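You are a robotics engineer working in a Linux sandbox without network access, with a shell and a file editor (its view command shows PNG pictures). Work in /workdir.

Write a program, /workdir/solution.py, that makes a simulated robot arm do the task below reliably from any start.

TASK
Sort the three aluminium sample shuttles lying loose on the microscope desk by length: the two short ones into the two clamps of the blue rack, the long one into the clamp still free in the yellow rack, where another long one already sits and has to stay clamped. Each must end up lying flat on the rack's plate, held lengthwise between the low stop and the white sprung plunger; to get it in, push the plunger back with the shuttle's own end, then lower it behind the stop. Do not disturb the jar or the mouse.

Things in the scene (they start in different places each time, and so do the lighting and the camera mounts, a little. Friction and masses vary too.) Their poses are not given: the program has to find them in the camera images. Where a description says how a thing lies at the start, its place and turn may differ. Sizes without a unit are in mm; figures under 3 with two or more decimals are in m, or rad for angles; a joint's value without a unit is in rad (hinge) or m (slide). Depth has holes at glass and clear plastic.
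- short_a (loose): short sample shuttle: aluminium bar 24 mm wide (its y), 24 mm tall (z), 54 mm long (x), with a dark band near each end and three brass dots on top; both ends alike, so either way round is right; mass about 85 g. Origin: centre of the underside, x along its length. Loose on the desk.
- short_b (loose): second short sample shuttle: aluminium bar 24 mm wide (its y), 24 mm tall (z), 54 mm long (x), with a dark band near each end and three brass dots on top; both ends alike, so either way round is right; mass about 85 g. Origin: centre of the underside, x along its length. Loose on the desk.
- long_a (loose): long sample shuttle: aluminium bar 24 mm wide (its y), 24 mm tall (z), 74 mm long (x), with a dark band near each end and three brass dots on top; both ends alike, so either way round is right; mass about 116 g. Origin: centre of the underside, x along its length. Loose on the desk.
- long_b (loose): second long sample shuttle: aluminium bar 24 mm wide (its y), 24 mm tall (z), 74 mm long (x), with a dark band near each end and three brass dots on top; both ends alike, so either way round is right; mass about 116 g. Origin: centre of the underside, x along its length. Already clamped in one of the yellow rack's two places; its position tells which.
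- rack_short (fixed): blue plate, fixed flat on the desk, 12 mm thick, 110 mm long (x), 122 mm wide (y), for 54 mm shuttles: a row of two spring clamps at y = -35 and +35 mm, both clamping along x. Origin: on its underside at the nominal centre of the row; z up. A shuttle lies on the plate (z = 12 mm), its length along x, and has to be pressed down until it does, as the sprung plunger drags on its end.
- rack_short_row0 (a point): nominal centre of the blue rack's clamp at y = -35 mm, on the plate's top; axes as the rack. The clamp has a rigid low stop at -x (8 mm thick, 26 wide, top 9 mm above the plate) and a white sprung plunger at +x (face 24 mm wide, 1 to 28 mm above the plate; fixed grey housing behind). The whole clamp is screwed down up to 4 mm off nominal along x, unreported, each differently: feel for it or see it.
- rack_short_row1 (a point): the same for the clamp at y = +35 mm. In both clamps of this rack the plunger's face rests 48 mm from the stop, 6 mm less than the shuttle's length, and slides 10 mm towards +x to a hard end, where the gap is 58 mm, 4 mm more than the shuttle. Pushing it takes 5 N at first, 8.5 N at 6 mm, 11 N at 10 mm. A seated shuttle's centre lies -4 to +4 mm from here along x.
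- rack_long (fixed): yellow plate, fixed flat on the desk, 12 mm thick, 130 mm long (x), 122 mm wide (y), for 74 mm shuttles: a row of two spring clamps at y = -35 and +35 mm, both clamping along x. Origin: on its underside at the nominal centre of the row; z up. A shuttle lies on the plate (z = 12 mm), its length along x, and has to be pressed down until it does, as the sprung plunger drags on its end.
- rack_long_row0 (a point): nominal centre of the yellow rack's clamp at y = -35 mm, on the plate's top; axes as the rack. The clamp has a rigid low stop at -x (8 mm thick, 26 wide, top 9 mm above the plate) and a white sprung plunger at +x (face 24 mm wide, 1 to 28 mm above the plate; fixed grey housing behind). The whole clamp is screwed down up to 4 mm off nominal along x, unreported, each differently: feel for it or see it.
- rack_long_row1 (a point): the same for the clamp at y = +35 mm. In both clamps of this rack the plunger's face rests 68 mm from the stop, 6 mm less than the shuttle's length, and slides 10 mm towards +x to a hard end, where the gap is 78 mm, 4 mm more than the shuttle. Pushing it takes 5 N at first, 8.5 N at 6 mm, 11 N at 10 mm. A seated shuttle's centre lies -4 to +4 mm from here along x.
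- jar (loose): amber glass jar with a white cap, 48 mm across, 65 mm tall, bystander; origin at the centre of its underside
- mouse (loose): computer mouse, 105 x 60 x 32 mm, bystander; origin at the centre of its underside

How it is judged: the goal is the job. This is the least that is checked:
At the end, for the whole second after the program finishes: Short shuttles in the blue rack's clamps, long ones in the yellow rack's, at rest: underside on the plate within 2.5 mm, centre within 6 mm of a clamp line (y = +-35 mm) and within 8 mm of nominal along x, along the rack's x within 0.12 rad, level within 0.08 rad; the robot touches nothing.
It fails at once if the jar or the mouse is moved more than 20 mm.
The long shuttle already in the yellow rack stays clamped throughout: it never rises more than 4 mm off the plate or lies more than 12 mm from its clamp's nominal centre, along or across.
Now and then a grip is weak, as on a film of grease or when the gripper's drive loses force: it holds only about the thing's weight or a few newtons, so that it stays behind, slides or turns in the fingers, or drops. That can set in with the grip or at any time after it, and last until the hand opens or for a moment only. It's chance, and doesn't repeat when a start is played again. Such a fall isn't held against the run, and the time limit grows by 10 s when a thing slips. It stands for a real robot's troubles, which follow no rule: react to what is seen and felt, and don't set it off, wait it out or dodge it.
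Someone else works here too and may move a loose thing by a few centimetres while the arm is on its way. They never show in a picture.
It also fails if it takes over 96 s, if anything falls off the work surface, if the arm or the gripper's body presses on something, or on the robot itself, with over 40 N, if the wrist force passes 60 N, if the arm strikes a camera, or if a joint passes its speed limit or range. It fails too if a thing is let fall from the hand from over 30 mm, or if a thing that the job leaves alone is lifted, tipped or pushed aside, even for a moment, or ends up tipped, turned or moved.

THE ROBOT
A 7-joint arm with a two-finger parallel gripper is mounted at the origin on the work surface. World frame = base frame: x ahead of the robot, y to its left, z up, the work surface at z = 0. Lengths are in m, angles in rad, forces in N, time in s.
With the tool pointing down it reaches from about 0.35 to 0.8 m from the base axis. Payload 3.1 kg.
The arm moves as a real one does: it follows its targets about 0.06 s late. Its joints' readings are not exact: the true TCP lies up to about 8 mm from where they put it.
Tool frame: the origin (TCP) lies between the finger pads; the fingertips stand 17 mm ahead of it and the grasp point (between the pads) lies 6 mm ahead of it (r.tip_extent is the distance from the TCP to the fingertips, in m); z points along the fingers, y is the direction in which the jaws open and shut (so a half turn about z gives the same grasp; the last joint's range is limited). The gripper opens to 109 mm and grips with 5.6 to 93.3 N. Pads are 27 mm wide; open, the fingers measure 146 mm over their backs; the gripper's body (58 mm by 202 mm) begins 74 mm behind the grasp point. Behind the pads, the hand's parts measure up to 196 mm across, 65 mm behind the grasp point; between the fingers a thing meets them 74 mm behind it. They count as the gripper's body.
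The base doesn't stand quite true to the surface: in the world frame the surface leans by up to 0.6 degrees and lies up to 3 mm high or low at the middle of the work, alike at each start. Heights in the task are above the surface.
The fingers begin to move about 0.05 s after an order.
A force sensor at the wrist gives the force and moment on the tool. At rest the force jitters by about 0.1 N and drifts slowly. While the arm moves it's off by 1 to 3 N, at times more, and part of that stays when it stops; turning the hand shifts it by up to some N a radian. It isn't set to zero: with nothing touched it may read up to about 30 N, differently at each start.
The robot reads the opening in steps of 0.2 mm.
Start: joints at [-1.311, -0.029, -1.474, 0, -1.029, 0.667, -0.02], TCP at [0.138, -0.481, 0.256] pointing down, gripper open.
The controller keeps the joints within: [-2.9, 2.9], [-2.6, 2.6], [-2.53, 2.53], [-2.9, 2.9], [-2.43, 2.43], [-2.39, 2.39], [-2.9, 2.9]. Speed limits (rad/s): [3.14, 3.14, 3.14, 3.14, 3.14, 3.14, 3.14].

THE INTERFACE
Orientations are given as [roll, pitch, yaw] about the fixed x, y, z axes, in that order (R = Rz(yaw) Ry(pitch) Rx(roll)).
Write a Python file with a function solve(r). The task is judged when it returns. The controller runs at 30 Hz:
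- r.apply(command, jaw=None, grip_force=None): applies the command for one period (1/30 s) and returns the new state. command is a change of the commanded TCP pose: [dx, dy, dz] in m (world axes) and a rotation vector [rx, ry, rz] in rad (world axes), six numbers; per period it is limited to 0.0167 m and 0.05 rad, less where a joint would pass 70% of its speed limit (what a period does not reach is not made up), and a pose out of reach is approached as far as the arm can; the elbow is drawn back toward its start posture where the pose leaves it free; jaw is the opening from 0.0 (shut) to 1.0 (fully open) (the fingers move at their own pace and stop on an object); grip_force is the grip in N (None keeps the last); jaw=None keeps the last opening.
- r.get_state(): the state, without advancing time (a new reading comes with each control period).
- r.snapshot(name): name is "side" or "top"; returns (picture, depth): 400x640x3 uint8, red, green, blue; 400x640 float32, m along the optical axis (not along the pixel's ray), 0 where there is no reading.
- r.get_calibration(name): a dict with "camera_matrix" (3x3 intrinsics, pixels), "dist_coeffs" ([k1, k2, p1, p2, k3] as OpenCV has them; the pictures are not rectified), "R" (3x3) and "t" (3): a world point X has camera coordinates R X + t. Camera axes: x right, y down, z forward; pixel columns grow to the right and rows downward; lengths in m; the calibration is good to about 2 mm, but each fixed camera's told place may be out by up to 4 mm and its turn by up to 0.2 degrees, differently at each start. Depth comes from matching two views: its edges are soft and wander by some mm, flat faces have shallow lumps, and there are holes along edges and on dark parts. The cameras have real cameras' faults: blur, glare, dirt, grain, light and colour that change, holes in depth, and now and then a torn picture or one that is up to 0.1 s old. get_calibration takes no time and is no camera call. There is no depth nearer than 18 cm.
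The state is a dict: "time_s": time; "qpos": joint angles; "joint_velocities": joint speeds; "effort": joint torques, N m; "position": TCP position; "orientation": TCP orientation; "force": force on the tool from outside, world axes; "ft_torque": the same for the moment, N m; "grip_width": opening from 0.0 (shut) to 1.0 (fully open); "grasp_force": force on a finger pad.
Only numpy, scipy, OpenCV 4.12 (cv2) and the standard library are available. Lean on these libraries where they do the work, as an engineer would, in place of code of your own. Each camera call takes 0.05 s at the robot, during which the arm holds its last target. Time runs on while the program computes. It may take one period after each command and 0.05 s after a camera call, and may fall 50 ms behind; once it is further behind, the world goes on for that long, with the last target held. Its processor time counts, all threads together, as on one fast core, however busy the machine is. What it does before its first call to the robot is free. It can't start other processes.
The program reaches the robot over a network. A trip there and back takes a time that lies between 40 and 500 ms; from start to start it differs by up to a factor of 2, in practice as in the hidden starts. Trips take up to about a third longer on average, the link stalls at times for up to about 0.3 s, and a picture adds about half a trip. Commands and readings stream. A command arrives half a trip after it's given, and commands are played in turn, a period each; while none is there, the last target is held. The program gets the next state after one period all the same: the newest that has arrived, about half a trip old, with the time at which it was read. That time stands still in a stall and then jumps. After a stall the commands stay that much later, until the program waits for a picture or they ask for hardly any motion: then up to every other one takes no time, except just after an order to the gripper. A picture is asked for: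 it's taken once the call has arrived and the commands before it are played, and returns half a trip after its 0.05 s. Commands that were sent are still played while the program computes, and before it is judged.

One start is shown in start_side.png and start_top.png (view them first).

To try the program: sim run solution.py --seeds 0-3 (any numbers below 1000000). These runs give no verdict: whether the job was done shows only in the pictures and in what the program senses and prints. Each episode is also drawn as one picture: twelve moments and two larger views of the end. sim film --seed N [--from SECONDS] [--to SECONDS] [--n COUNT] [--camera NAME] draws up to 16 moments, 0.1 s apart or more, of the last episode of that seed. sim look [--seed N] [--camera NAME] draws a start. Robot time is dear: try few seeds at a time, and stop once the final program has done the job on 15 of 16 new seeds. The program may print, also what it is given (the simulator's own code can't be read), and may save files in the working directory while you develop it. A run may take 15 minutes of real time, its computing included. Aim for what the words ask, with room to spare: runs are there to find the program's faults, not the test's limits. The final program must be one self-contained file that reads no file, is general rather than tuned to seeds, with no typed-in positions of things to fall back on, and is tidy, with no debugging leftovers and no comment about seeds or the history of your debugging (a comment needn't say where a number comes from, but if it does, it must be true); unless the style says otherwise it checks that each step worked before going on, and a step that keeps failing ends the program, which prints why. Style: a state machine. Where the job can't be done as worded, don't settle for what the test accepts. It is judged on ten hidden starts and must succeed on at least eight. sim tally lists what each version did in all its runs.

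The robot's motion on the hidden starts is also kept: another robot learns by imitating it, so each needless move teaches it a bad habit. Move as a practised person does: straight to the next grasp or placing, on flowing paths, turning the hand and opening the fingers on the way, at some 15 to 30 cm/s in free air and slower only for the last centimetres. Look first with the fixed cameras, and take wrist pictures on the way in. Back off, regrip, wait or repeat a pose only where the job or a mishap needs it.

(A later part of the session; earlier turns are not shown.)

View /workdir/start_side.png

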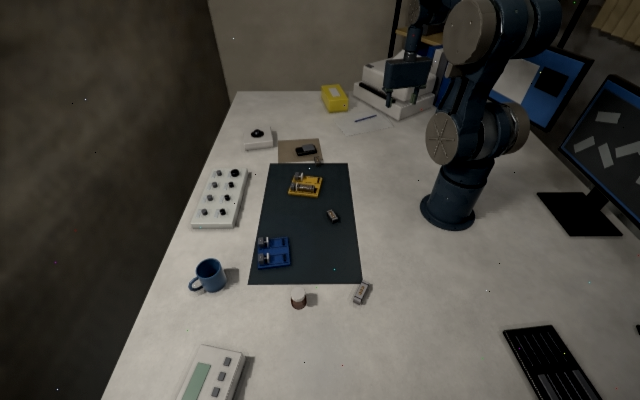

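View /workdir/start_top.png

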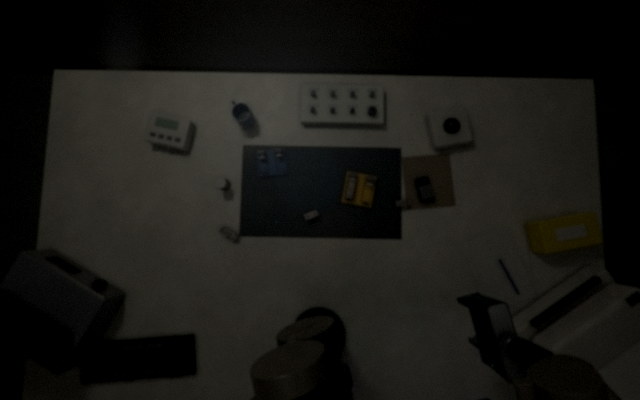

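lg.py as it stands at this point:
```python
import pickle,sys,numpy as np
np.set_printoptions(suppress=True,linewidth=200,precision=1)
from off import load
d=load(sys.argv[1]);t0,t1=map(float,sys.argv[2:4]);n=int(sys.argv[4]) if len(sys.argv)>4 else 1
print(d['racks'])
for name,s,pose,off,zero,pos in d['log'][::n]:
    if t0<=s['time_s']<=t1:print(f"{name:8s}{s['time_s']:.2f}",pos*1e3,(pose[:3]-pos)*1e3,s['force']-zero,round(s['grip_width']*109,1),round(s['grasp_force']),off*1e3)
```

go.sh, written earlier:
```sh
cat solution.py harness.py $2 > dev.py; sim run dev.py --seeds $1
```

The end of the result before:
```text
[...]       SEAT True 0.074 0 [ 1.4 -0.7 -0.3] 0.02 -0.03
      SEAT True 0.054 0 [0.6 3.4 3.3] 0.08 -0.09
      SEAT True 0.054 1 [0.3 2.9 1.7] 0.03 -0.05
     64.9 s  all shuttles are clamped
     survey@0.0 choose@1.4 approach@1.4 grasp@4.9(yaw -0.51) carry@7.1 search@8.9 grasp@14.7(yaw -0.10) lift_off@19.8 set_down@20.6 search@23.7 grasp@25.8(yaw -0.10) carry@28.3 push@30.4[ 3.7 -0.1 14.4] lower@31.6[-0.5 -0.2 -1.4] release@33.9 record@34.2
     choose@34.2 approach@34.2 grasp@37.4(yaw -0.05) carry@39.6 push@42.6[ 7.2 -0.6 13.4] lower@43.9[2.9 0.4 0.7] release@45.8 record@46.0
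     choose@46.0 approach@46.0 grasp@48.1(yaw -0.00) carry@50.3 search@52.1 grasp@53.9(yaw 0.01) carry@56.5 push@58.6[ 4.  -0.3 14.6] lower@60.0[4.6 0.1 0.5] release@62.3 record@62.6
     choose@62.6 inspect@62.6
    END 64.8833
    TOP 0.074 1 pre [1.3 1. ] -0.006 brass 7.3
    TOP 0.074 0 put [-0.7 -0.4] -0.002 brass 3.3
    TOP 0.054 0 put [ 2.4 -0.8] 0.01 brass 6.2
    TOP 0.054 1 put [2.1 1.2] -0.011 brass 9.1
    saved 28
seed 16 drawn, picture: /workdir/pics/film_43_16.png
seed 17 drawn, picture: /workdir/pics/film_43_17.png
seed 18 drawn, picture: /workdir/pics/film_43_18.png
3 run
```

```bash
cd /workdir; python3 lg.py 28 8.5 26 9; sim film --seed 16 --from 20 --to 62 --n 16 --camera top
```

```text
[(0.074, array([0.6, 0.2, 0. ]), np.float64(0.027116136321072376), (np.float64(0.0005320830590039281), np.float64(0.0002468418071009714))), (0.054, array([ 0.7, -0.1,  0. ]), np.float64(6.109299570585798), (np.float64(-0.004472442239777125), np.float64(0.001029381393049604)))]
carry   8.71 [ 632.8 -116.7   65.9] [ 3.5 -1.  -4.6] [ 0.3 -0.5  0.1] 25.6 0 [-2.1  8.9 -6.5]
search  8.98 [ 639.5 -118.2   61.4] [-4.4  0.9  2.5] [ 3.3 -0.6 16.8] 0.8 9 [-2.1  8.9 -6.5]
search  9.32 [ 633.  -116.7   66.2] [  2.2 -12.3  16.7] [-0.2  1.1 -0.9] 41.1 0 [-2.1  8.9 -6.5]
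search  9.62 [ 635.4 -146.   101. ] [ -0.3 -23.5  19.3] [ 0.2  1.  -0. ] 42.1 0 [-2.1  8.9 -6.5]
search  9.92 [ 636.2 -188.5  134.5] [-1.1 -7.2  4.4] [ 0.3 -1.   1.2] 42.1 0 [-2.1  8.9 -6.5]
search  10.93 [ 635.9 -197.8  139. ] [ 0.1 -0.7  0.8] [0.1 0.3 0.1] 42.1 0 [-1.1  7.7 -6.7]
search  11.23 [ 631.5 -199.5  140.3] [-11.5  -7.3   3.2] [ 1.2  0.8 -0.2] 42.1 0 [-1.1  7.7 -6.7]
search  11.53 [ 592.8 -220.4  149.8] [-26.5 -14.5   6.1] [1.  0.6 0. ] 42.1 0 [-1.1  7.7 -6.7]
search  11.83 [ 525.3 -256.7  167.4] [-28.7 -14.6   4.5] [-0.2  0.3  0. ] 42.1 0 [-1.1  7.7 -6.7]
search  12.13 [ 455.6 -293.1  184. ] [-28.8 -14.6   4. ] [ 0.2 -0.2 -0.1] 42.1 0 [-1.1  7.7 -6.7]
search  12.43 [ 386.  -329.6  200.5] [-28.8 -14.5   3.6] [-0.3  0.7  0.1] 42.1 0 [-1.1  7.7 -6.7]
search  12.72 [ 318.2 -365.3  216.4] [-30.8 -15.2   3.8] [ 0.6 -0.2  0.2] 42.1 0 [-1.1  7.7 -6.7]
search  13.03 [ 246.2 -402.5  232.3] [-28.6 -14.4   4. ] [-0.3 -0.2 -0.3] 42.1 0 [-1.1  7.7 -6.7]
search  13.33 [ 177.6 -438.2  248.8] [-20.4 -10.2   1.4] [ 0.3 -0.1  0.8] 42.1 0 [-1.1  7.7 -6.7]
search  13.63 [ 143.2 -454.7  255.1] [-10.   -6.2   0.7] [-1.3 -0.1 -0.1] 42.1 0 [-1.1  7.7 -6.7]
grasp   14.86 [ 132.6 -460.9  255.5] [ 4.   2.3 -0.9] [ 0.9  0.4 -0.1] 50.9 0 [-1.1  7.7 -6.7]
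grasp   15.16 [ 152.3 -447.9  248.5] [18.6 12.3 -5.8] [ 0.9 -0.4 -0. ] 56.1 0 [-1.1  7.7 -6.7]
grasp   15.45 [ 205.2 -412.5  231. ] [27.6 18.3 -9.6] [0.9 0.3 0.8] 56.1 0 [-1.1  7.7 -6.7]
grasp   15.75 [ 269.8 -368.1  209.4] [ 27.5  17.1 -10.3] [ 2.4  0.1 -1.2] 56.1 0 [-1.1  7.7 -6.7]
grasp   16.06 [ 336.1 -323.8  186.5] [25.7 15.9 -9.7] [1.3 0.3 0.6] 56.1 0 [-1.1  7.7 -6.7]
grasp   16.36 [ 399.7 -279.8  163.1] [26.7 15.1 -8.5] [ 1.9  0.1 -0. ] 56.1 0 [-1.1  7.7 -6.7]
grasp   16.66 [ 464.4 -236.9  140.3] [26.5 15.4 -7.9] [ 0.9 -0.2 -0.1] 56.1 0 [-1.1  7.7 -6.7]
grasp   16.96 [ 528.5 -193.5  117.4] [27.  15.2 -7.2] [-0.5  1.2 -0.6] 56.1 0 [-1.1  7.7 -6.7]
grasp   17.25 [ 590.4 -151.5   94.8] [25.4 13.5 -5.5] [ 1.7  0.1 -0.5] 56.1 0 [-1.1  7.7 -6.7]
grasp   17.55 [ 635.6 -119.8   76.9] [10.4  2.1  2. ] [1.8 1.7 0.1] 56.1 0 [-1.1  7.7 -6.7]
grasp   17.85 [ 648.4 -115.3   77.1] [ 0.2 -0.6  0.9] [1.  0.1 0.4] 56.1 0 [-1.1  7.7 -6.7]
grasp   18.15 [ 648.4 -115.4   76.9] [ 0.4 -1.  -4.4] [0.6 0.7 0.6] 56.1 0 [-1.1  7.7 -6.7]
grasp   18.46 [ 649.2 -116.2   69.6] [-0.7 -0.1 -3.7] [1.5 0.  0.4] 56.1 0 [-1.1  7.7 -6.7]
grasp   18.76 [ 648.9 -116.    60.7] [-0.4 -0.2 -3.1] [ 1.  -0.2  0.2] 56.1 0 [-1.1  7.7 -6.7]
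grasp   19.05 [ 648.8 -115.9   51.8] [-0.3 -0.3 -3.1] [1.6 0.2 0.2] 56.1 0 [-1.1  7.7 -6.7]
grasp   19.36 [ 648.8 -115.9   42.4] [-0.2 -0.4 -2.7] [ 1.5  0.2 -0.4] 56.1 0 [-1.1  7.7 -6.7]
grasp   19.64 [ 648.2 -115.9   37.3] [ 0.3 -0.4  1.3] [ 1.2  0.  -0.1] 37.3 0 [-1.1  7.7 -6.7]
lift_off19.95 [ 648.9 -116.1   37.9] [-0.4 -0.2  3.2] [1.8 0.3 2.4] 23.7 70 [-1.1  7.7 -6.7]
lift_off20.26 [ 648.4 -115.9   41.1] [ 0.2 -0.4  2.9] [ 1.3  0.4 -1. ] 23.7 70 [-1.1  7.7 -6.7]
lift_off20.56 [ 648.3 -115.9   45.8] [ 0.3 -0.4  2.5] [ 1.1  0.6 -0.9] 23.7 70 [-1.1  7.7 -6.7]
set_down20.86 [ 648.2 -115.9   49.4] [ 0.3 -0.6  6.1] [ 1.2  0.4 -1.5] 23.7 70 [-1.1  7.7 -6.7]
set_down21.15 [ 649.7 -119.9   66.9] [ -0.8 -11.4   7.5] [ 1.3  0.8 -0.5] 23.7 70 [-1.1  7.7 -6.7]
set_down21.46 [ 650.9 -154.1   84.3] [ -0.3 -18.4  -2. ] [ 1.  -0.3  0.3] 23.7 70 [-1.1  7.7 -6.7]
set_down21.75 [ 650.3 -192.9   76.9] [ 1.6 -7.6 -3. ] [ 1.4 -0.  -1.2] 23.7 70 [-1.1  7.7 -6.7]
set_down22.06 [ 652.3 -203.3   64.2] [-0.3 -0.7 -7. ] [ 1.3  0.2 -0.7] 23.7 70 [-1.1  7.7 -6.7]
set_down22.36 [ 651.8 -202.9   48. ] [ 0.2 -1.1 -2.6] [ 1.1  0.7 -1.1] 23.7 70 [-1.1  7.7 -6.7]
set_down22.65 [ 652.2 -203.2   42.7] [-0.2 -0.8  0.3] [ 1.2  0.4 -1. ] 23.7 70 [-1.1  7.7 -6.7]
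set_down22.96 [ 652.9 -203.7   39.6] [-0.9 -0.3 -1.7] [ 0.3 -0.3  0.7] 23.7 70 [-1.1  7.7 -6.7]
set_down23.24 [ 652.8 -203.6   33.3] [-0.8 -0.4 -2.6] [-0.  -0.2  0.2] 23.7 70 [-1.1  7.7 -6.7]
set_down23.56 [ 652.6 -203.6   25.8] [-0.6 -0.4 -2.3] [-2.3  0.  17.9] 23.7 70 [-1.1  7.7 -6.7]
search  23.85 [ 652.  -203.4   22.2] [ 0.  -0.6  2.5] [ 0.5 -0.2  0.5] 49.7 0 [-1.1  7.7 -6.7]
search  24.16 [ 650.1 -202.8   29.6] [ 1.9 -3.4 15. ] [ 0.1 -0.   0.7] 56.1 0 [-1.1  7.7 -6.7]
search  24.45 [ 652.3 -216.    68.2] [ -0.3 -16.1  21.3] [0.1 0.7 0.7] 56.1 0 [-1.1  7.7 -6.7]
search  24.76 [ 653.4 -259.3  119.2] [ -1.4 -11.9   9.1] [ 0.8 -0.6  2.7] 56.1 0 [-1.1  7.7 -6.7]
search  25.05 [ 651.4 -282.7  138. ] [ 0.6 -1.2  1.9] [ 0.3 -0.4  1.2] 56.1 0 [-1.1  7.7 -6.7]
grasp   26.00 [ 653.3 -283.   139.8] [-0.1  1.  -0.8] [-0.  -0.   0.1] 56.1 0 [ 0.   8.1 -6.1]
picture: /workdir/pics/part_2_16.png
```

View /workdir/pics/part_2_16.png

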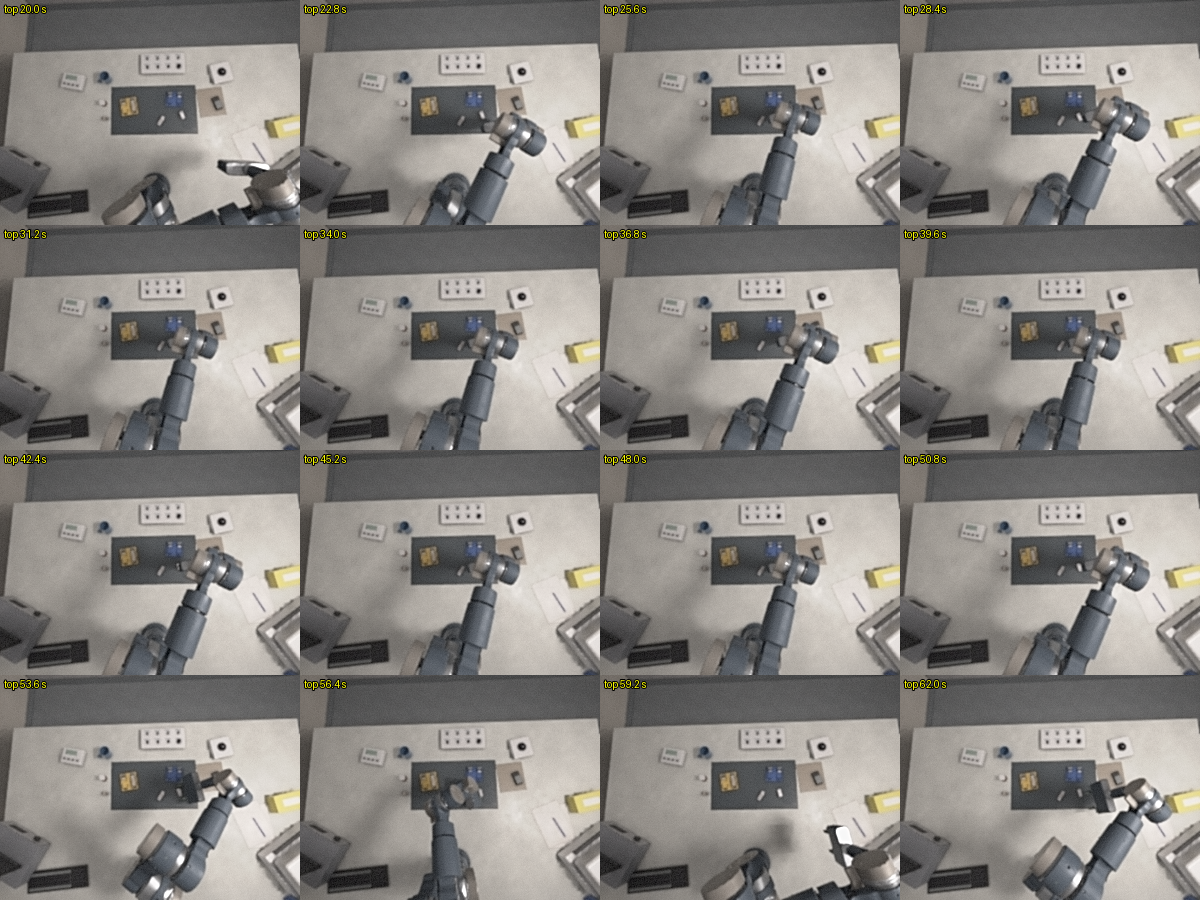

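```bash
cd /workdir && wc -l solution.py && sed -n 1,560p solution.py
```

```bash
cd /workdir && sed -n 561,1200p solution.py
```

```bash
cd /workdir && cat go.sh harness.py inj1.py inj2.py; sim tally | tail -30
```

```text
1147 solution.py
"""Sort three sample shuttles into the spring clamps of two racks.

Places are kept in the desk frame: the side camera's view of the world, levelled so that the desk is
z = 0. The hand is measured by that same camera before each grasp and each insertion, which cancels
the errors of the camera's mount and of the arm's joint readings. Along a clamp, the plunger's hard
end, the plate and the stop are found by force.
"""
from collections import deque, namedtuple
from dataclasses import dataclass, field, replace
from itertools import islice, permutations

import cv2
import numpy as np
from scipy import fft
from scipy.optimize import approx_fprime, least_squares
from scipy.spatial import cKDTree
from scipy.spatial.transform import Rotation

# Things (m)
BAR = 0.024
SHORT, LONG = 0.054, 0.074
BAND = (0.005, 0.010)         # a dark band lies between these distances from each end
PLATE = 0.012
ROWS = (-0.035, 0.035)
STOP_HEIGHT = 0.009
PLUNGER_REST = 0.006          # the free plunger stands this far inside a seated shuttle's place
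PLUNGER_SPARE = 0.004         # and its hard end is this far beyond that place
SPRING = 10.0                 # N with which the plunger pushes near its hard end

# Robot (m, s, N)
PERIOD = 1 / 30
START_TCP = (0.138, -0.481, 0.256)
JAW_SPAN = 0.109
TIP = 0.017
FINGER_THICKNESS = 0.0185
PAD_WIDTH = 0.027
BODY_HALF = (0.029, 0.101)
BODY_BOTTOM, BODY_TOP, WRIST_TOP = 0.059, 0.179, 0.31     # behind the TCP
WRIST_RADIUS = 0.029
DEPTH_SHRINK = 0.003          # in depth, the hand's sides appear set back by about this much
GIVE = 0.00072                # m/N by which the TCP yields to a level push, roughly

# Motion (m, s, rad, N)
FAST, MEDIUM, SLOW = 0.27, 0.18, 0.06
TURN_RATE = 1.2
GRIP_FORCE = 70.0
SEATING_GRIP = 30.0           # light enough for the plate to level the shuttle in the fingers
TIP_GAP = 0.006               # fingertips above the underside of a held shuttle
PUSH_HEIGHT = 0.016           # shuttle's underside above the plate while it pushes the plunger
OPEN_TO_GRASP, OPEN_TO_RELEASE = 0.056, 0.042
ROLL_TILT = 0.56              # the hand leans from -ROLL_TILT to +ROLL_TILT to tip a shuttle over
MAX_TRIES = 7

DOTS_SEEN = {"top": 0.022, "side": 0.12}      # View.brass above which a shuttle is surely upright

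UP = np.array([0.0, 0.0, 1.0])
CELL = 0.004
MAP_X = 0.22 + CELL * np.arange(160)
MAP_Y = -0.54 + CELL * np.arange(270)
MAP_XY = np.stack(np.meshgrid(MAP_X, MAP_Y, indexing="ij"), -1)


class Failure(Exception):
    """A step that cannot be completed."""


def turn(yaw, pitch=0.0):
    c, s, cp, sp = np.cos(yaw), np.sin(yaw), np.cos(pitch), np.sin(pitch)
    return np.array([[c * cp, -s, c * sp], [s * cp, c, s * sp], [-sp, 0, cp]])


def half_turn_nearest(yaw, target):
    """The angle yaw + k pi that lies nearest to target."""
    return target + (yaw - target + np.pi / 2) % np.pi - np.pi / 2


def at_height(point, z):
    return np.array([point[0], point[1], z])


# ---------------------------------------------------------------- models of the things

Box = namedtuple("Box", "centre half axes paint")


@dataclass(eq=False)
class Shuttle:
    length: float
    pos: np.ndarray           # centre of the underside
    yaw: float
    pitch: float = 0.0
    upright: bool | None = True               # dots on top; None after a fall
    roll_back: np.ndarray | None = None       # the way to tip it if the fall turned it over
    tries: int = 0
    missed: list = field(default_factory=list)    # places along it at which a grasp failed

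    def boxes(self):
        axes = turn(self.yaw, self.pitch)
        inward = self.length / 2 - np.array([0, *BAND])
        cuts = np.r_[-inward, inward[::-1]]
        return [Box(self.pos + axes @ [(a + b) / 2, 0, BAR / 2], ((b - a) / 2, BAR / 2, BAR / 2), axes, paint)
                for a, b, paint in zip(cuts, cuts[1:], ("metal", "band", "metal", "band", "metal"))]

    @property
    def on_desk(self):
        return self.pos[2] == 0

    def near(self, other):
        twist = half_turn_nearest(self.yaw, other.yaw) - other.yaw
        return np.linalg.norm(self.pos - other.pos) < 0.006 and abs(twist) < 0.25

    def move_to(self, other):
        self.pos, self.yaw, self.pitch = other.pos, other.yaw, other.pitch

    def covers(self, xy, margin):
        local = (xy - self.pos[:2]) @ turn(self.yaw)[:2, :2]
        return (abs(local) < np.array([self.length, BAR]) / 2 + margin).all(-1)


@dataclass(eq=False)
class Rack:
    length: float             # of the shuttles it takes
    pos: np.ndarray
    yaw: float
    shifts: tuple = (0.0, 0.0)                # of each clamp along the rack's x
    taken: dict = field(default_factory=dict)     # row -> the shuttle in it

    @property
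    def along(self):
        return turn(self.yaw)[:, 0]

    def seat(self, row):
        return self.pos + turn(self.yaw) @ [self.shifts[row], ROWS[row], PLATE]

    def boxes(self, without=None):
        """The rack and the shuttles in it, except the one in row without."""
        axes, end = turn(self.yaw), self.length / 2
        boxes = [Box(self.pos + axes @ [0.008, 0, PLATE / 2], (end + 0.028, 0.061, PLATE / 2), axes, "plate")]
        for row in (0, 1):
            face = end - (0 if row in self.taken else PLUNGER_REST)
            parts = [("stop", -end - 0.004, 0.0045, (0.004, 0.013, 0.0045)),
                     ("plunger", face + 0.004, 0.0145, (0.004, 0.012, 0.0135)),
                     ("housing", end + 0.0185, 0.0145, (0.009, 0.014, 0.0145))]
            boxes += [Box(self.seat(row) + axes @ [x, 0, z], half, axes, paint) for paint, x, z, half in parts]
            if row in self.taken and row != without:
                boxes += Shuttle(self.length, self.seat(row), self.yaw).boxes()
        return boxes

    def covers(self, xy, margin):
        plate = self.boxes()[0]
        local = (xy - plate.centre[:2]) @ plate.axes[:2, :2]
        return (abs(local) < np.array(plate.half[:2]) + margin).all(-1)


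def hand_boxes(pos, yaw, tilt=0.0, opening=OPEN_TO_GRASP):
    """The span of the fingers, the body, the wrist and the joints above it."""
    axes = turn(yaw, tilt)
    parts = [(-TIP, BODY_BOTTOM, (PAD_WIDTH / 2, opening / 2 + FINGER_THICKNESS)),
             (BODY_BOTTOM, BODY_TOP, BODY_HALF),
             (BODY_TOP, WRIST_TOP, (WRIST_RADIUS, WRIST_RADIUS)),
             (WRIST_TOP, WRIST_TOP + 0.25, (0.07, 0.07))]
    return [Box(pos + axes[:, 2] * (low + high) / 2, (*half, (high - low) / 2), axes, "hand")
            for low, high, half in parts]


def corners(boxes):
    signs = np.array(np.meshgrid(*[(-1, 1)] * 3)).reshape(3, -1).T
    return np.vstack([b.centre + (signs * b.half) @ b.axes.T for b in boxes])


# ---------------------------------------------------------------- vision

class Camera:
    """A fixed camera. Its pose is in the world frame until level() moves it to the desk frame."""

    def __init__(self, robot, name, blur):
        self.robot, self.name, self.blur = robot, name, blur
        calibration = robot.get_calibration(name)
        self.K, self.R = calibration["camera_matrix"], calibration["R"]
        self.eye = -calibration["t"] @ self.R
        self.pixels = np.dstack(np.mgrid[:400, :640][::-1]).astype(np.float32)
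        flat = np.dstack([(self.pixels - self.K[:2, 2]) / np.diag(self.K)[:2], np.ones((400, 640))])
        self.rays = (flat @ self.R).astype(np.float32)
        self.desk_axes, self.desk_origin = np.eye(3), np.zeros(3)
        self.unbend = cv2.initUndistortRectifyMap(
            self.K, calibration["dist_coeffs"], None, self.K, (640, 400), cv2.CV_32FC2)[0]

    def shoot(self, count):
        """Rectified (picture, depth) pairs."""
        return [tuple(cv2.remap(image, self.unbend, None, cv2.INTER_NEAREST)
                      for image in self.robot.snapshot(self.name)) for _ in range(count)]

    def project(self, points):
        local = (points - self.eye) @ self.R.T
        return local[..., :2] / local[..., 2:] * np.diag(self.K)[:2] + self.K[:2, 2]

    def window(self, boxes, margin):
        uv = self.project(corners(boxes))
        u0, v0 = np.maximum(uv.min(0).astype(int) - margin, 0)
        u1, v1 = uv.max(0).astype(int) + margin + 2
        return np.s_[v0:v1, u0:u1]

    def level(self, frames):
        p = np.vstack([(self.eye + self.rays[::3, ::3] * d[::3, ::3, None])[d[::3, ::3] > 0] for _, d in frames])
        p = p[(abs(p - [0.53, 0, 0]) < [0.25, 0.5, 0.03]).all(1)]
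        design = np.c_[p[:, :2], np.ones(len(p))]
        plane = np.array([0, 0, np.median(p[:, 2])])
        for band in (0.012, 0.008, 0.006, 0.006):
            near = abs(design @ plane - p[:, 2]) < band
            plane = np.linalg.lstsq(design[near], p[near, 2], rcond=None)[0]
        self.desk_axes = Rotation.from_rotvec([plane[1], -plane[0], 0]).as_matrix()
        self.desk_origin = UP * plane[2]
        self.R = self.R @ self.desk_axes
        self.eye = (self.eye - self.desk_origin) @ self.desk_axes
        self.rays = self.rays @ self.desk_axes.astype(np.float32)

    def render(self, window, boxes):
        """Height image of the boxes, and each pixel's share of background and of each paint's top and sides."""
        pixels = self.pixels[window]
        centre, half, axes = (np.array([b[i] for b in boxes]) for i in range(3))
        eye = np.einsum("bi,bij->bj", self.eye - centre, axes)
        quads = np.empty((len(boxes), 3, 4, 3))          # the three faces turned to the camera
        for a in range(3):
            quads[:, a, :, a] = np.where(eye[:, a, None] > 0, 1, -1)
            quads[:, a, :, (a + 1) % 3] = (-1, 1, 1, -1)
            quads[:, a, :, (a + 2) % 3] = (-1, -1, 1, 1)
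        quads = centre[:, None, None] + np.einsum("bij,bfcj->bfci", axes, quads * half[:, None, None])
        uv = self.project(quads)
        edge = np.roll(uv, -1, 2) - uv
        inward = edge[..., ::-1] * [-1, 1] / (np.linalg.norm(edge, axis=-1, keepdims=True) + 1e-9)
        inward *= np.sign(((uv.mean(2, keepdims=True) - uv) * inward).sum(-1, keepdims=True))
        inside = inward.reshape(-1, 2).astype(np.float32) @ pixels.reshape(-1, 2).T
        inside += (0.5 - (inward * uv).sum(-1)).reshape(-1, 1).astype(np.float32)
        inside = inside.clip(0, 1).reshape(len(boxes), 3, 4, -1)
        between = (inside[:, :, :2] + inside[:, :, 2:] - 1).clip(0, 1)
        faces = between[:, :, 0] * between[:, :, 1] * (abs(eye) > half)[..., None]
        paints = np.array([b.paint for b in boxes])
        clear = np.ones(faces.shape[-1], np.float32)
        for i in np.argsort(np.linalg.norm(eye, axis=1) + (paints == "plate")):
            cover = faces[i].sum(0).clip(0, 1)
            faces[i] *= clear
            clear *= 1 - cover
        height = quads[..., 2].mean(2).astype(np.float32).ravel() @ faces.reshape(-1, len(clear))
        layers = [clear]
        for paint in np.unique(paints):
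            share = faces[paints == paint].sum(0)
            layers += [share[2], share[0] + share[1]]
        return height.reshape(pixels.shape[:2]), np.stack(layers, -1).reshape(*pixels.shape[:2], -1)


class Templates:
    """Height maps of one thing at several turns, for a weighted least-squares search by FFT."""

    def __init__(self, boxes, yaws):
        self.yaws, self.spectra = yaws, []
        middle = np.array(MAP_XY.shape[:2]) // 2
        for yaw in yaws:
            xy = (MAP_XY - MAP_XY[tuple(middle)]) @ turn(yaw)[:2, :2]
            shape = np.zeros(xy.shape[:2], np.float32)
            for box in boxes:
                shape[(abs(xy - box.centre[:2]) <= box.half[:2]).all(-1)] = box.centre[2] + box.half[2]
            shape = cv2.GaussianBlur(shape, (0, 0), 0.9)
            mask = cv2.dilate((shape > 0.005).astype(np.float32), np.ones((5, 5)))
            kernels = np.array([mask, -2 * shape * mask, shape ** 2 * mask]) / (shape ** 2 * mask).sum()
            self.spectra.append(fft.rfft2(np.roll(kernels, -middle, (1, 2))).conj())

    def search(self, height, weight, allowed):
        """Best (mismatch, position, yaw); mismatch is 0 for a perfect match and 1 for bare desk."""
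        unseen = 0.5
        data = fft.rfft2(np.array([weight * height ** 2, weight * height, (1 - unseen) * weight], np.float32))
        cost = np.array([fft.irfft2((data * s).sum(0), height.shape) for s in self.spectra]) + unseen
        cost[:, ~allowed] = np.inf
        k, i, j = np.unravel_index(cost.argmin(), cost.shape)
        return cost[k, i, j], at_height(MAP_XY[i, j], 0), self.yaws[k]


class View:
    """The mean of some pictures from one camera, with depth turned into height above the desk."""

    def __init__(self, camera, frames):
        self.camera, self.pictures = camera, [picture for picture, _ in frames]
        depths = np.array([depth for _, depth in frames])
        self.depth = depths.sum(0) / np.maximum((depths > 0).sum(0, dtype=np.float32), 1)
        self.height = np.float32(camera.eye[2]) + camera.rays[..., 2] * self.depth
        tall = cv2.dilate(((self.height > 0.06) & (self.depth > 0)).astype(np.uint8), np.ones((5, 5)))
        self.valid = (self.depth > 0) & (tall == 0)

    def points(self, mask):
        return self.camera.eye + self.camera.rays[mask] * self.depth[mask, None]

    def plan(self, z, known=()):
        """Height and weight maps seen from above, true to place at height z, less the known boxes."""
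        height, weight = self.height.copy(), self.valid.astype(np.float32)
        for boxes in known:
            window = self.camera.window(boxes, 4)
            model = cv2.GaussianBlur(self.camera.render(window, boxes)[0], (0, 0), 1.3)
            height[window] -= model
            weight[window] *= np.where((model > PLATE + 0.005) & (boxes[0].paint == "plate"), 0.2, 1)
        uv = self.camera.project(np.dstack([MAP_XY, np.full(MAP_XY.shape[:2], z)])).astype(np.float32)
        total = cv2.remap(height.clip(-0.01, 0.06) * weight, uv, None, cv2.INTER_LINEAR)
        weight = cv2.remap(weight, uv, None, cv2.INTER_LINEAR)
        return total / np.maximum(weight, 1e-3), weight

    def fit(self, build, guess, around=()):
        """Refine the parameters (in m) of the thing build(parameters) on depth and colour.

        The paints' colours are solved for at each step, so the light need not be known.
        """
        camera, guess = self.camera, np.array(guess, float)
        window = camera.window(build(guess).boxes(), 6)
        body = (camera.render(window, build(guess).boxes())[1][..., 0] < 0.5).astype(np.uint8)
        by_depth = (cv2.dilate(body, np.ones((9, 9))) > 0) & self.valid[window]
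        if (by_depth & (body > 0)).sum() < 0.3 * body.sum():
            return guess
        rim = cv2.dilate(body, np.ones((5, 5)))
        by_colour = (rim > 0) & (self.valid[window] | (self.depth[window] == 0))
        picture = np.mean([p[window] for p in self.pictures], 0)
        behind = cv2.inpaint(picture.round().astype(np.uint8), rim, 2, cv2.INPAINT_TELEA)
        yellow_and_grey = np.array([[1, 1, -2], [1 / 3, 1 / 3, 1 / 3]]).T
        picture, behind = picture[by_colour] @ yellow_and_grey, behind[by_colour] @ yellow_and_grey

        def errors(p):
            height, layers = camera.render(window, build(p).boxes() + list(around))
            shares = cv2.GaussianBlur(layers, (0, 0), camera.blur)[by_colour].astype(float)
            rest = picture - shares[:, :1] * behind
            colours = np.linalg.solve(shares.T @ shares + 1e-3 * np.eye(shares.shape[1]), shares.T @ rest)
            return (cv2.GaussianBlur(height, (0, 0), 1.3) - self.height[window])[by_depth], rest - shares @ colours

        def residuals(p):
            height, colour = errors(p)
            return np.r_[height / 0.007, (colour / spread).ravel(), (p - guess) / 0.01]

        best = guess
        for _ in range(2):
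            spread = errors(best)[1].std(0) + 1
            best = least_squares(residuals, best, lambda p: approx_fprime(p, residuals, 2e-4),
                                 x_scale=0.001, loss="soft_l1", max_nfev=5, ftol=1e-3).x
        return best

    def height_error(self, window, boxes):
        """Root mean square of the heights in a window that the boxes do not explain."""
        model = cv2.GaussianBlur(self.camera.render(window, boxes)[0], (0, 0), 1.3) if boxes else 0
        return np.sqrt(np.mean(np.where(self.valid[window], self.height[window] - model, 0) ** 2))

    def fit_rack(self, rack):
        lever = 0.06

        def build(p):
            return Rack(rack.length, at_height(p, 0), p[2] / lever, tuple(p[3:]), rack.taken)

        return build(self.fit(build, [*rack.pos[:2], rack.yaw * lever, *rack.shifts]))

    def fit_shuttle(self, shuttle, around=(), on_desk=True):
        lever = 0.03

        def build(p):
            z, pitch = (0, 0) if on_desk else (p[3], p[4] / lever)
            return Shuttle(shuttle.length, at_height(p, z), p[2] / lever, pitch)

        guess = [*shuttle.pos[:2], shuttle.yaw * lever, shuttle.pos[2], shuttle.pitch * lever]
        return build(self.fit(build, guess[:3] if on_desk else guess, around))

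    def hand_offset(self, pos, axes):
        """How far the hand's body and wrist are seen from where the TCP pose puts them; None if not seen."""
        window = self.camera.window(hand_boxes(pos, np.arctan2(axes[1, 0], axes[0, 0]))[:3], 8)
        depth, box = self.depth[window], np.ones((3, 3))
        step = cv2.dilate(depth, box) - cv2.erode(np.where(depth > 0, depth, np.float32(9)), box)
        mask = np.zeros(self.depth.shape, bool)
        mask[window] = (depth > 0) & (step < 0.03)
        q = (self.points(mask) - pos) @ axes
        back, radius = -q[:, 2], np.hypot(q[:, 0], q[:, 1])
        body = (abs(q[:, :2]) < np.add(BODY_HALF, 0.018)).all(1) & (back > 0.085) & (back < 0.19)
        body &= (radius > 0.042) | (back < 0.16)
        wrist = (radius < WRIST_RADIUS + 0.016) & (back > 0.212) & (back < 0.288)
        if body.sum() + wrist.sum() < 150:
            return None

        def distances(offset):
            rounding = 0.005
            b, w = q[body] - offset @ axes, q[wrist] - offset @ axes
            out = np.c_[abs(b[:, :2]) - BODY_HALF + DEPTH_SHRINK, -b[:, 2] - BODY_TOP] + rounding
            to_body = np.linalg.norm(np.maximum(out, 0), axis=1) + np.minimum(out.max(1), 0) - rounding
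            return np.r_[to_body, np.hypot(w[:, 0], w[:, 1]) - WRIST_RADIUS + DEPTH_SHRINK]

        result = least_squares(distances, np.zeros(3), loss="soft_l1", f_scale=0.002, x_scale=0.001, ftol=1e-4)
        return result.x if np.median(abs(result.fun)) < 0.004 else None

    def brass(self, shuttle):
        """How much redder the middle of a shuttle's upper face is than the rest of it: the three dots."""
        x, y = np.meshgrid(np.linspace(-1, 1, 31) * (shuttle.length / 2 - 0.003), np.linspace(-0.010, 0.010, 11))
        face = shuttle.pos + np.dstack([x, y, np.full_like(x, BAR)]) @ turn(shuttle.yaw).T
        uv = self.camera.project(face).astype(np.float32)
        red, _, blue = np.mean([cv2.remap(p, uv, None, cv2.INTER_LINEAR) for p in self.pictures], 0).reshape(-1, 3).T
        dots = np.exp(-(x / 0.014) ** 4 - (y / 0.006) ** 2).ravel()
        design = np.c_[dots, red + blue, np.ones(x.size), x.ravel(), y.ravel()]
        return np.linalg.lstsq(design, red - blue, rcond=None)[0][0] / (np.mean(red + blue) / 2 + 10)


def register(source, target, weights):
    """The small shift, turn and scale that carry points of the top view onto the side view's."""
    middle = np.average(source, 0, weights)

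    def terms(points):
        x, y = (points - middle).T
        one, zero = np.ones_like(x), np.zeros_like(x)
        return np.stack([np.c_[one, zero, x, -y], np.c_[zero, one, y, x]], 1)

    design = (terms(source) * np.sqrt(weights)[:, None, None]).reshape(-1, 4)
    moves = ((target - source) * np.sqrt(weights)[:, None]).ravel()
    solution = np.linalg.solve(design.T @ design + np.diag([0, 0, 0.1, 0.1]), design.T @ moves)
    return lambda points: points + terms(points) @ solution


# ---------------------------------------------------------------- the arm

class Arm:
    """Moves the hand. A pose is [x, y, z, yaw, tilt about the jaws' axis] in the desk frame."""

    # Running means about as long as the arm's own swing round the corners and leave it at rest.
    SMOOTHING = np.convolve(np.ones(16) / 16, np.ones(6) / 6)

    def __init__(self, robot, camera):
        self.robot, self.camera = robot, camera
        self.state = robot.get_state()
        self.offset = np.zeros(3)             # where the camera sees the TCP, less where the joints put it
        self.sent_pos = np.array(START_TCP)
        self.sent_rot = Rotation.from_euler("xyz", [np.pi, 0, self.state["orientation"][2]])
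        self.pose = np.r_[self.to_desk(self.sent_pos), self.state["orientation"][2] % (2 * np.pi), 0]
        self.recent = deque([self.state], maxlen=4)
        self.fresh = True
        self.jaw, self.grip_force = None, GRIP_FORCE
        self.zero = self.state["force"]

    def to_desk(self, position):
        return (position - self.camera.desk_origin) @ self.camera.desk_axes + self.offset

    @property
    def pos(self):
        return self.to_desk(self.state["position"])

    @property
    def axes(self):
        return self.camera.desk_axes.T @ Rotation.from_euler("xyz", self.state["orientation"]).as_matrix()

    @property
    def force(self):
        return np.mean([s["force"] for s in list(self.recent)[-2:]], 0) - self.zero

    @property
    def opening(self):
        return self.state["grip_width"] * JAW_SPAN

    @property
    def holding(self):
        return self.opening > BAR / 2

    @property
    def firm(self):
        return self.holding and max(s["grasp_force"] for s in list(self.recent)[-2:]) > 0.4 * SEATING_GRIP

    def correct(self, offset):
        """Add a measured offset without moving the arm."""
        self.offset = self.offset + offset
        self.pose = self.pose + np.r_[offset, 0, 0]

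    def step(self, pose=None):
        if pose is not None:
            self.pose = np.array(pose)
        desk = self.camera.desk_axes
        move = desk @ (self.pose[:3] - self.offset) + self.camera.desk_origin - self.sent_pos
        wanted = Rotation.from_matrix(desk @ turn(*self.pose[3:]) @ np.diag([1, -1, -1]))
        spin = (wanted * self.sent_rot.inv()).as_rotvec()
        move *= min(1, 0.016 / (np.linalg.norm(move) + 1e-12))
        spin *= min(1, 0.049 / (np.linalg.norm(spin) + 1e-12))
        self.sent_pos, self.sent_rot = self.sent_pos + move, Rotation.from_rotvec(spin) * self.sent_rot
        jaw = None if self.jaw is None else self.jaw / JAW_SPAN
        self.read(self.robot.apply(np.r_[move, spin], jaw=jaw, grip_force=self.grip_force))

    def read(self, state):
        self.state, self.fresh = state, state["time_s"] > self.recent[-1]["time_s"]
        if self.fresh:
            self.recent.append(state)

    def glide(self, *legs, abort=None, bump=None, each=None):
        """Flow through legs of (position, yaw, speed[, tilt]). Returns False if the move was cut short.

        On abort() the hand slows to a halt; on bump() it gives way upwards at once.
        each() is called every period.
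        """
        track = [self.pose]
        for position, yaw, speed, *tilt in legs:
            start, end = track[-1], np.r_[position, yaw, tilt or 0]
            seconds = max(np.linalg.norm((end - start)[:3]) / speed, np.linalg.norm((end - start)[3:]) / TURN_RATE)
            track += list(np.linspace(start, end, round(seconds / PERIOD + 0.49) + 1)[1:])
        size = len(self.SMOOTHING)
        ahead, past = deque(track[1:] + track[-1:] * (size - 1)), deque([self.pose] * size, maxlen=size)
        completed = True
        while ahead:
            past.append(ahead.popleft())
            self.step(self.SMOOTHING @ np.array(past))
            if each:
                each()
            if bump and bump():
                self.shift(self.pos + UP * 0.002, 1)
                return False
            if completed and abort and abort():
                completed, ahead = False, deque([past[-1]] * (size - 1))
        return completed

    def settle(self, within=0.002, speed=0.010):
        """Let the arm catch up with its commands."""
        for _ in range(45):
            first, last = self.recent[0], self.recent[-1]
            moved = np.linalg.norm(last["position"] - first["position"])
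            if (np.linalg.norm(self.pos - self.pose[:3]) < within
                    and moved <= speed * (last["time_s"] - first["time_s"])):
                return True
            self.step()
        return False

    def tare(self):
        self.zero = np.mean([s["force"] for s in self.recent], 0)

    def feel(self, direction, force, limit, speed, lead, line=None, abort=None):
        """Advance until resisted by force (True), or until limit metres are travelled or abort() (False).

        The command never runs more than lead ahead of the last reading, which bounds the force
        however late the readings are. The hand is steered onto the line through the point line.
        """
        start, velocity = self.pos, 0.0
        for _ in range(int(4 / PERIOD)):
            if -self.force @ direction > force:
                return True
            if (self.pos - start) @ direction > limit or (abort and abort()):
                return False
            room = lead - (self.pose[:3] - self.pos) @ direction
            velocity = np.clip(room / 0.06, 0, min(speed, velocity + 0.25 * PERIOD))
            move = direction * velocity * PERIOD
            if line is not None and self.fresh:
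                aside = line - self.pos
                move += 0.08 * (aside - direction * (aside @ direction))
            self.step(self.pose + np.r_[move, 0, 0])
        return False

    def shift(self, position, periods=4):
        """A small, quick move while in contact."""
        for pose in np.linspace(self.pose, np.r_[position, self.pose[3:]], periods + 1)[1:]:
            self.step(pose)

    def grip(self, width):
        """Close the jaws; True if they stop at that width."""
        self.jaw, self.grip_force, before = 0.0, GRIP_FORCE, self.opening
        for _ in range(45):
            self.step()
            openings = [s["grip_width"] * JAW_SPAN for s in list(self.recent)[-3:]]
            if np.ptp(openings) < 0.0005 and self.opening < before - 0.002:
                break
        return abs(self.opening - width) < 0.003

    def let_go(self, opening=OPEN_TO_RELEASE):
```

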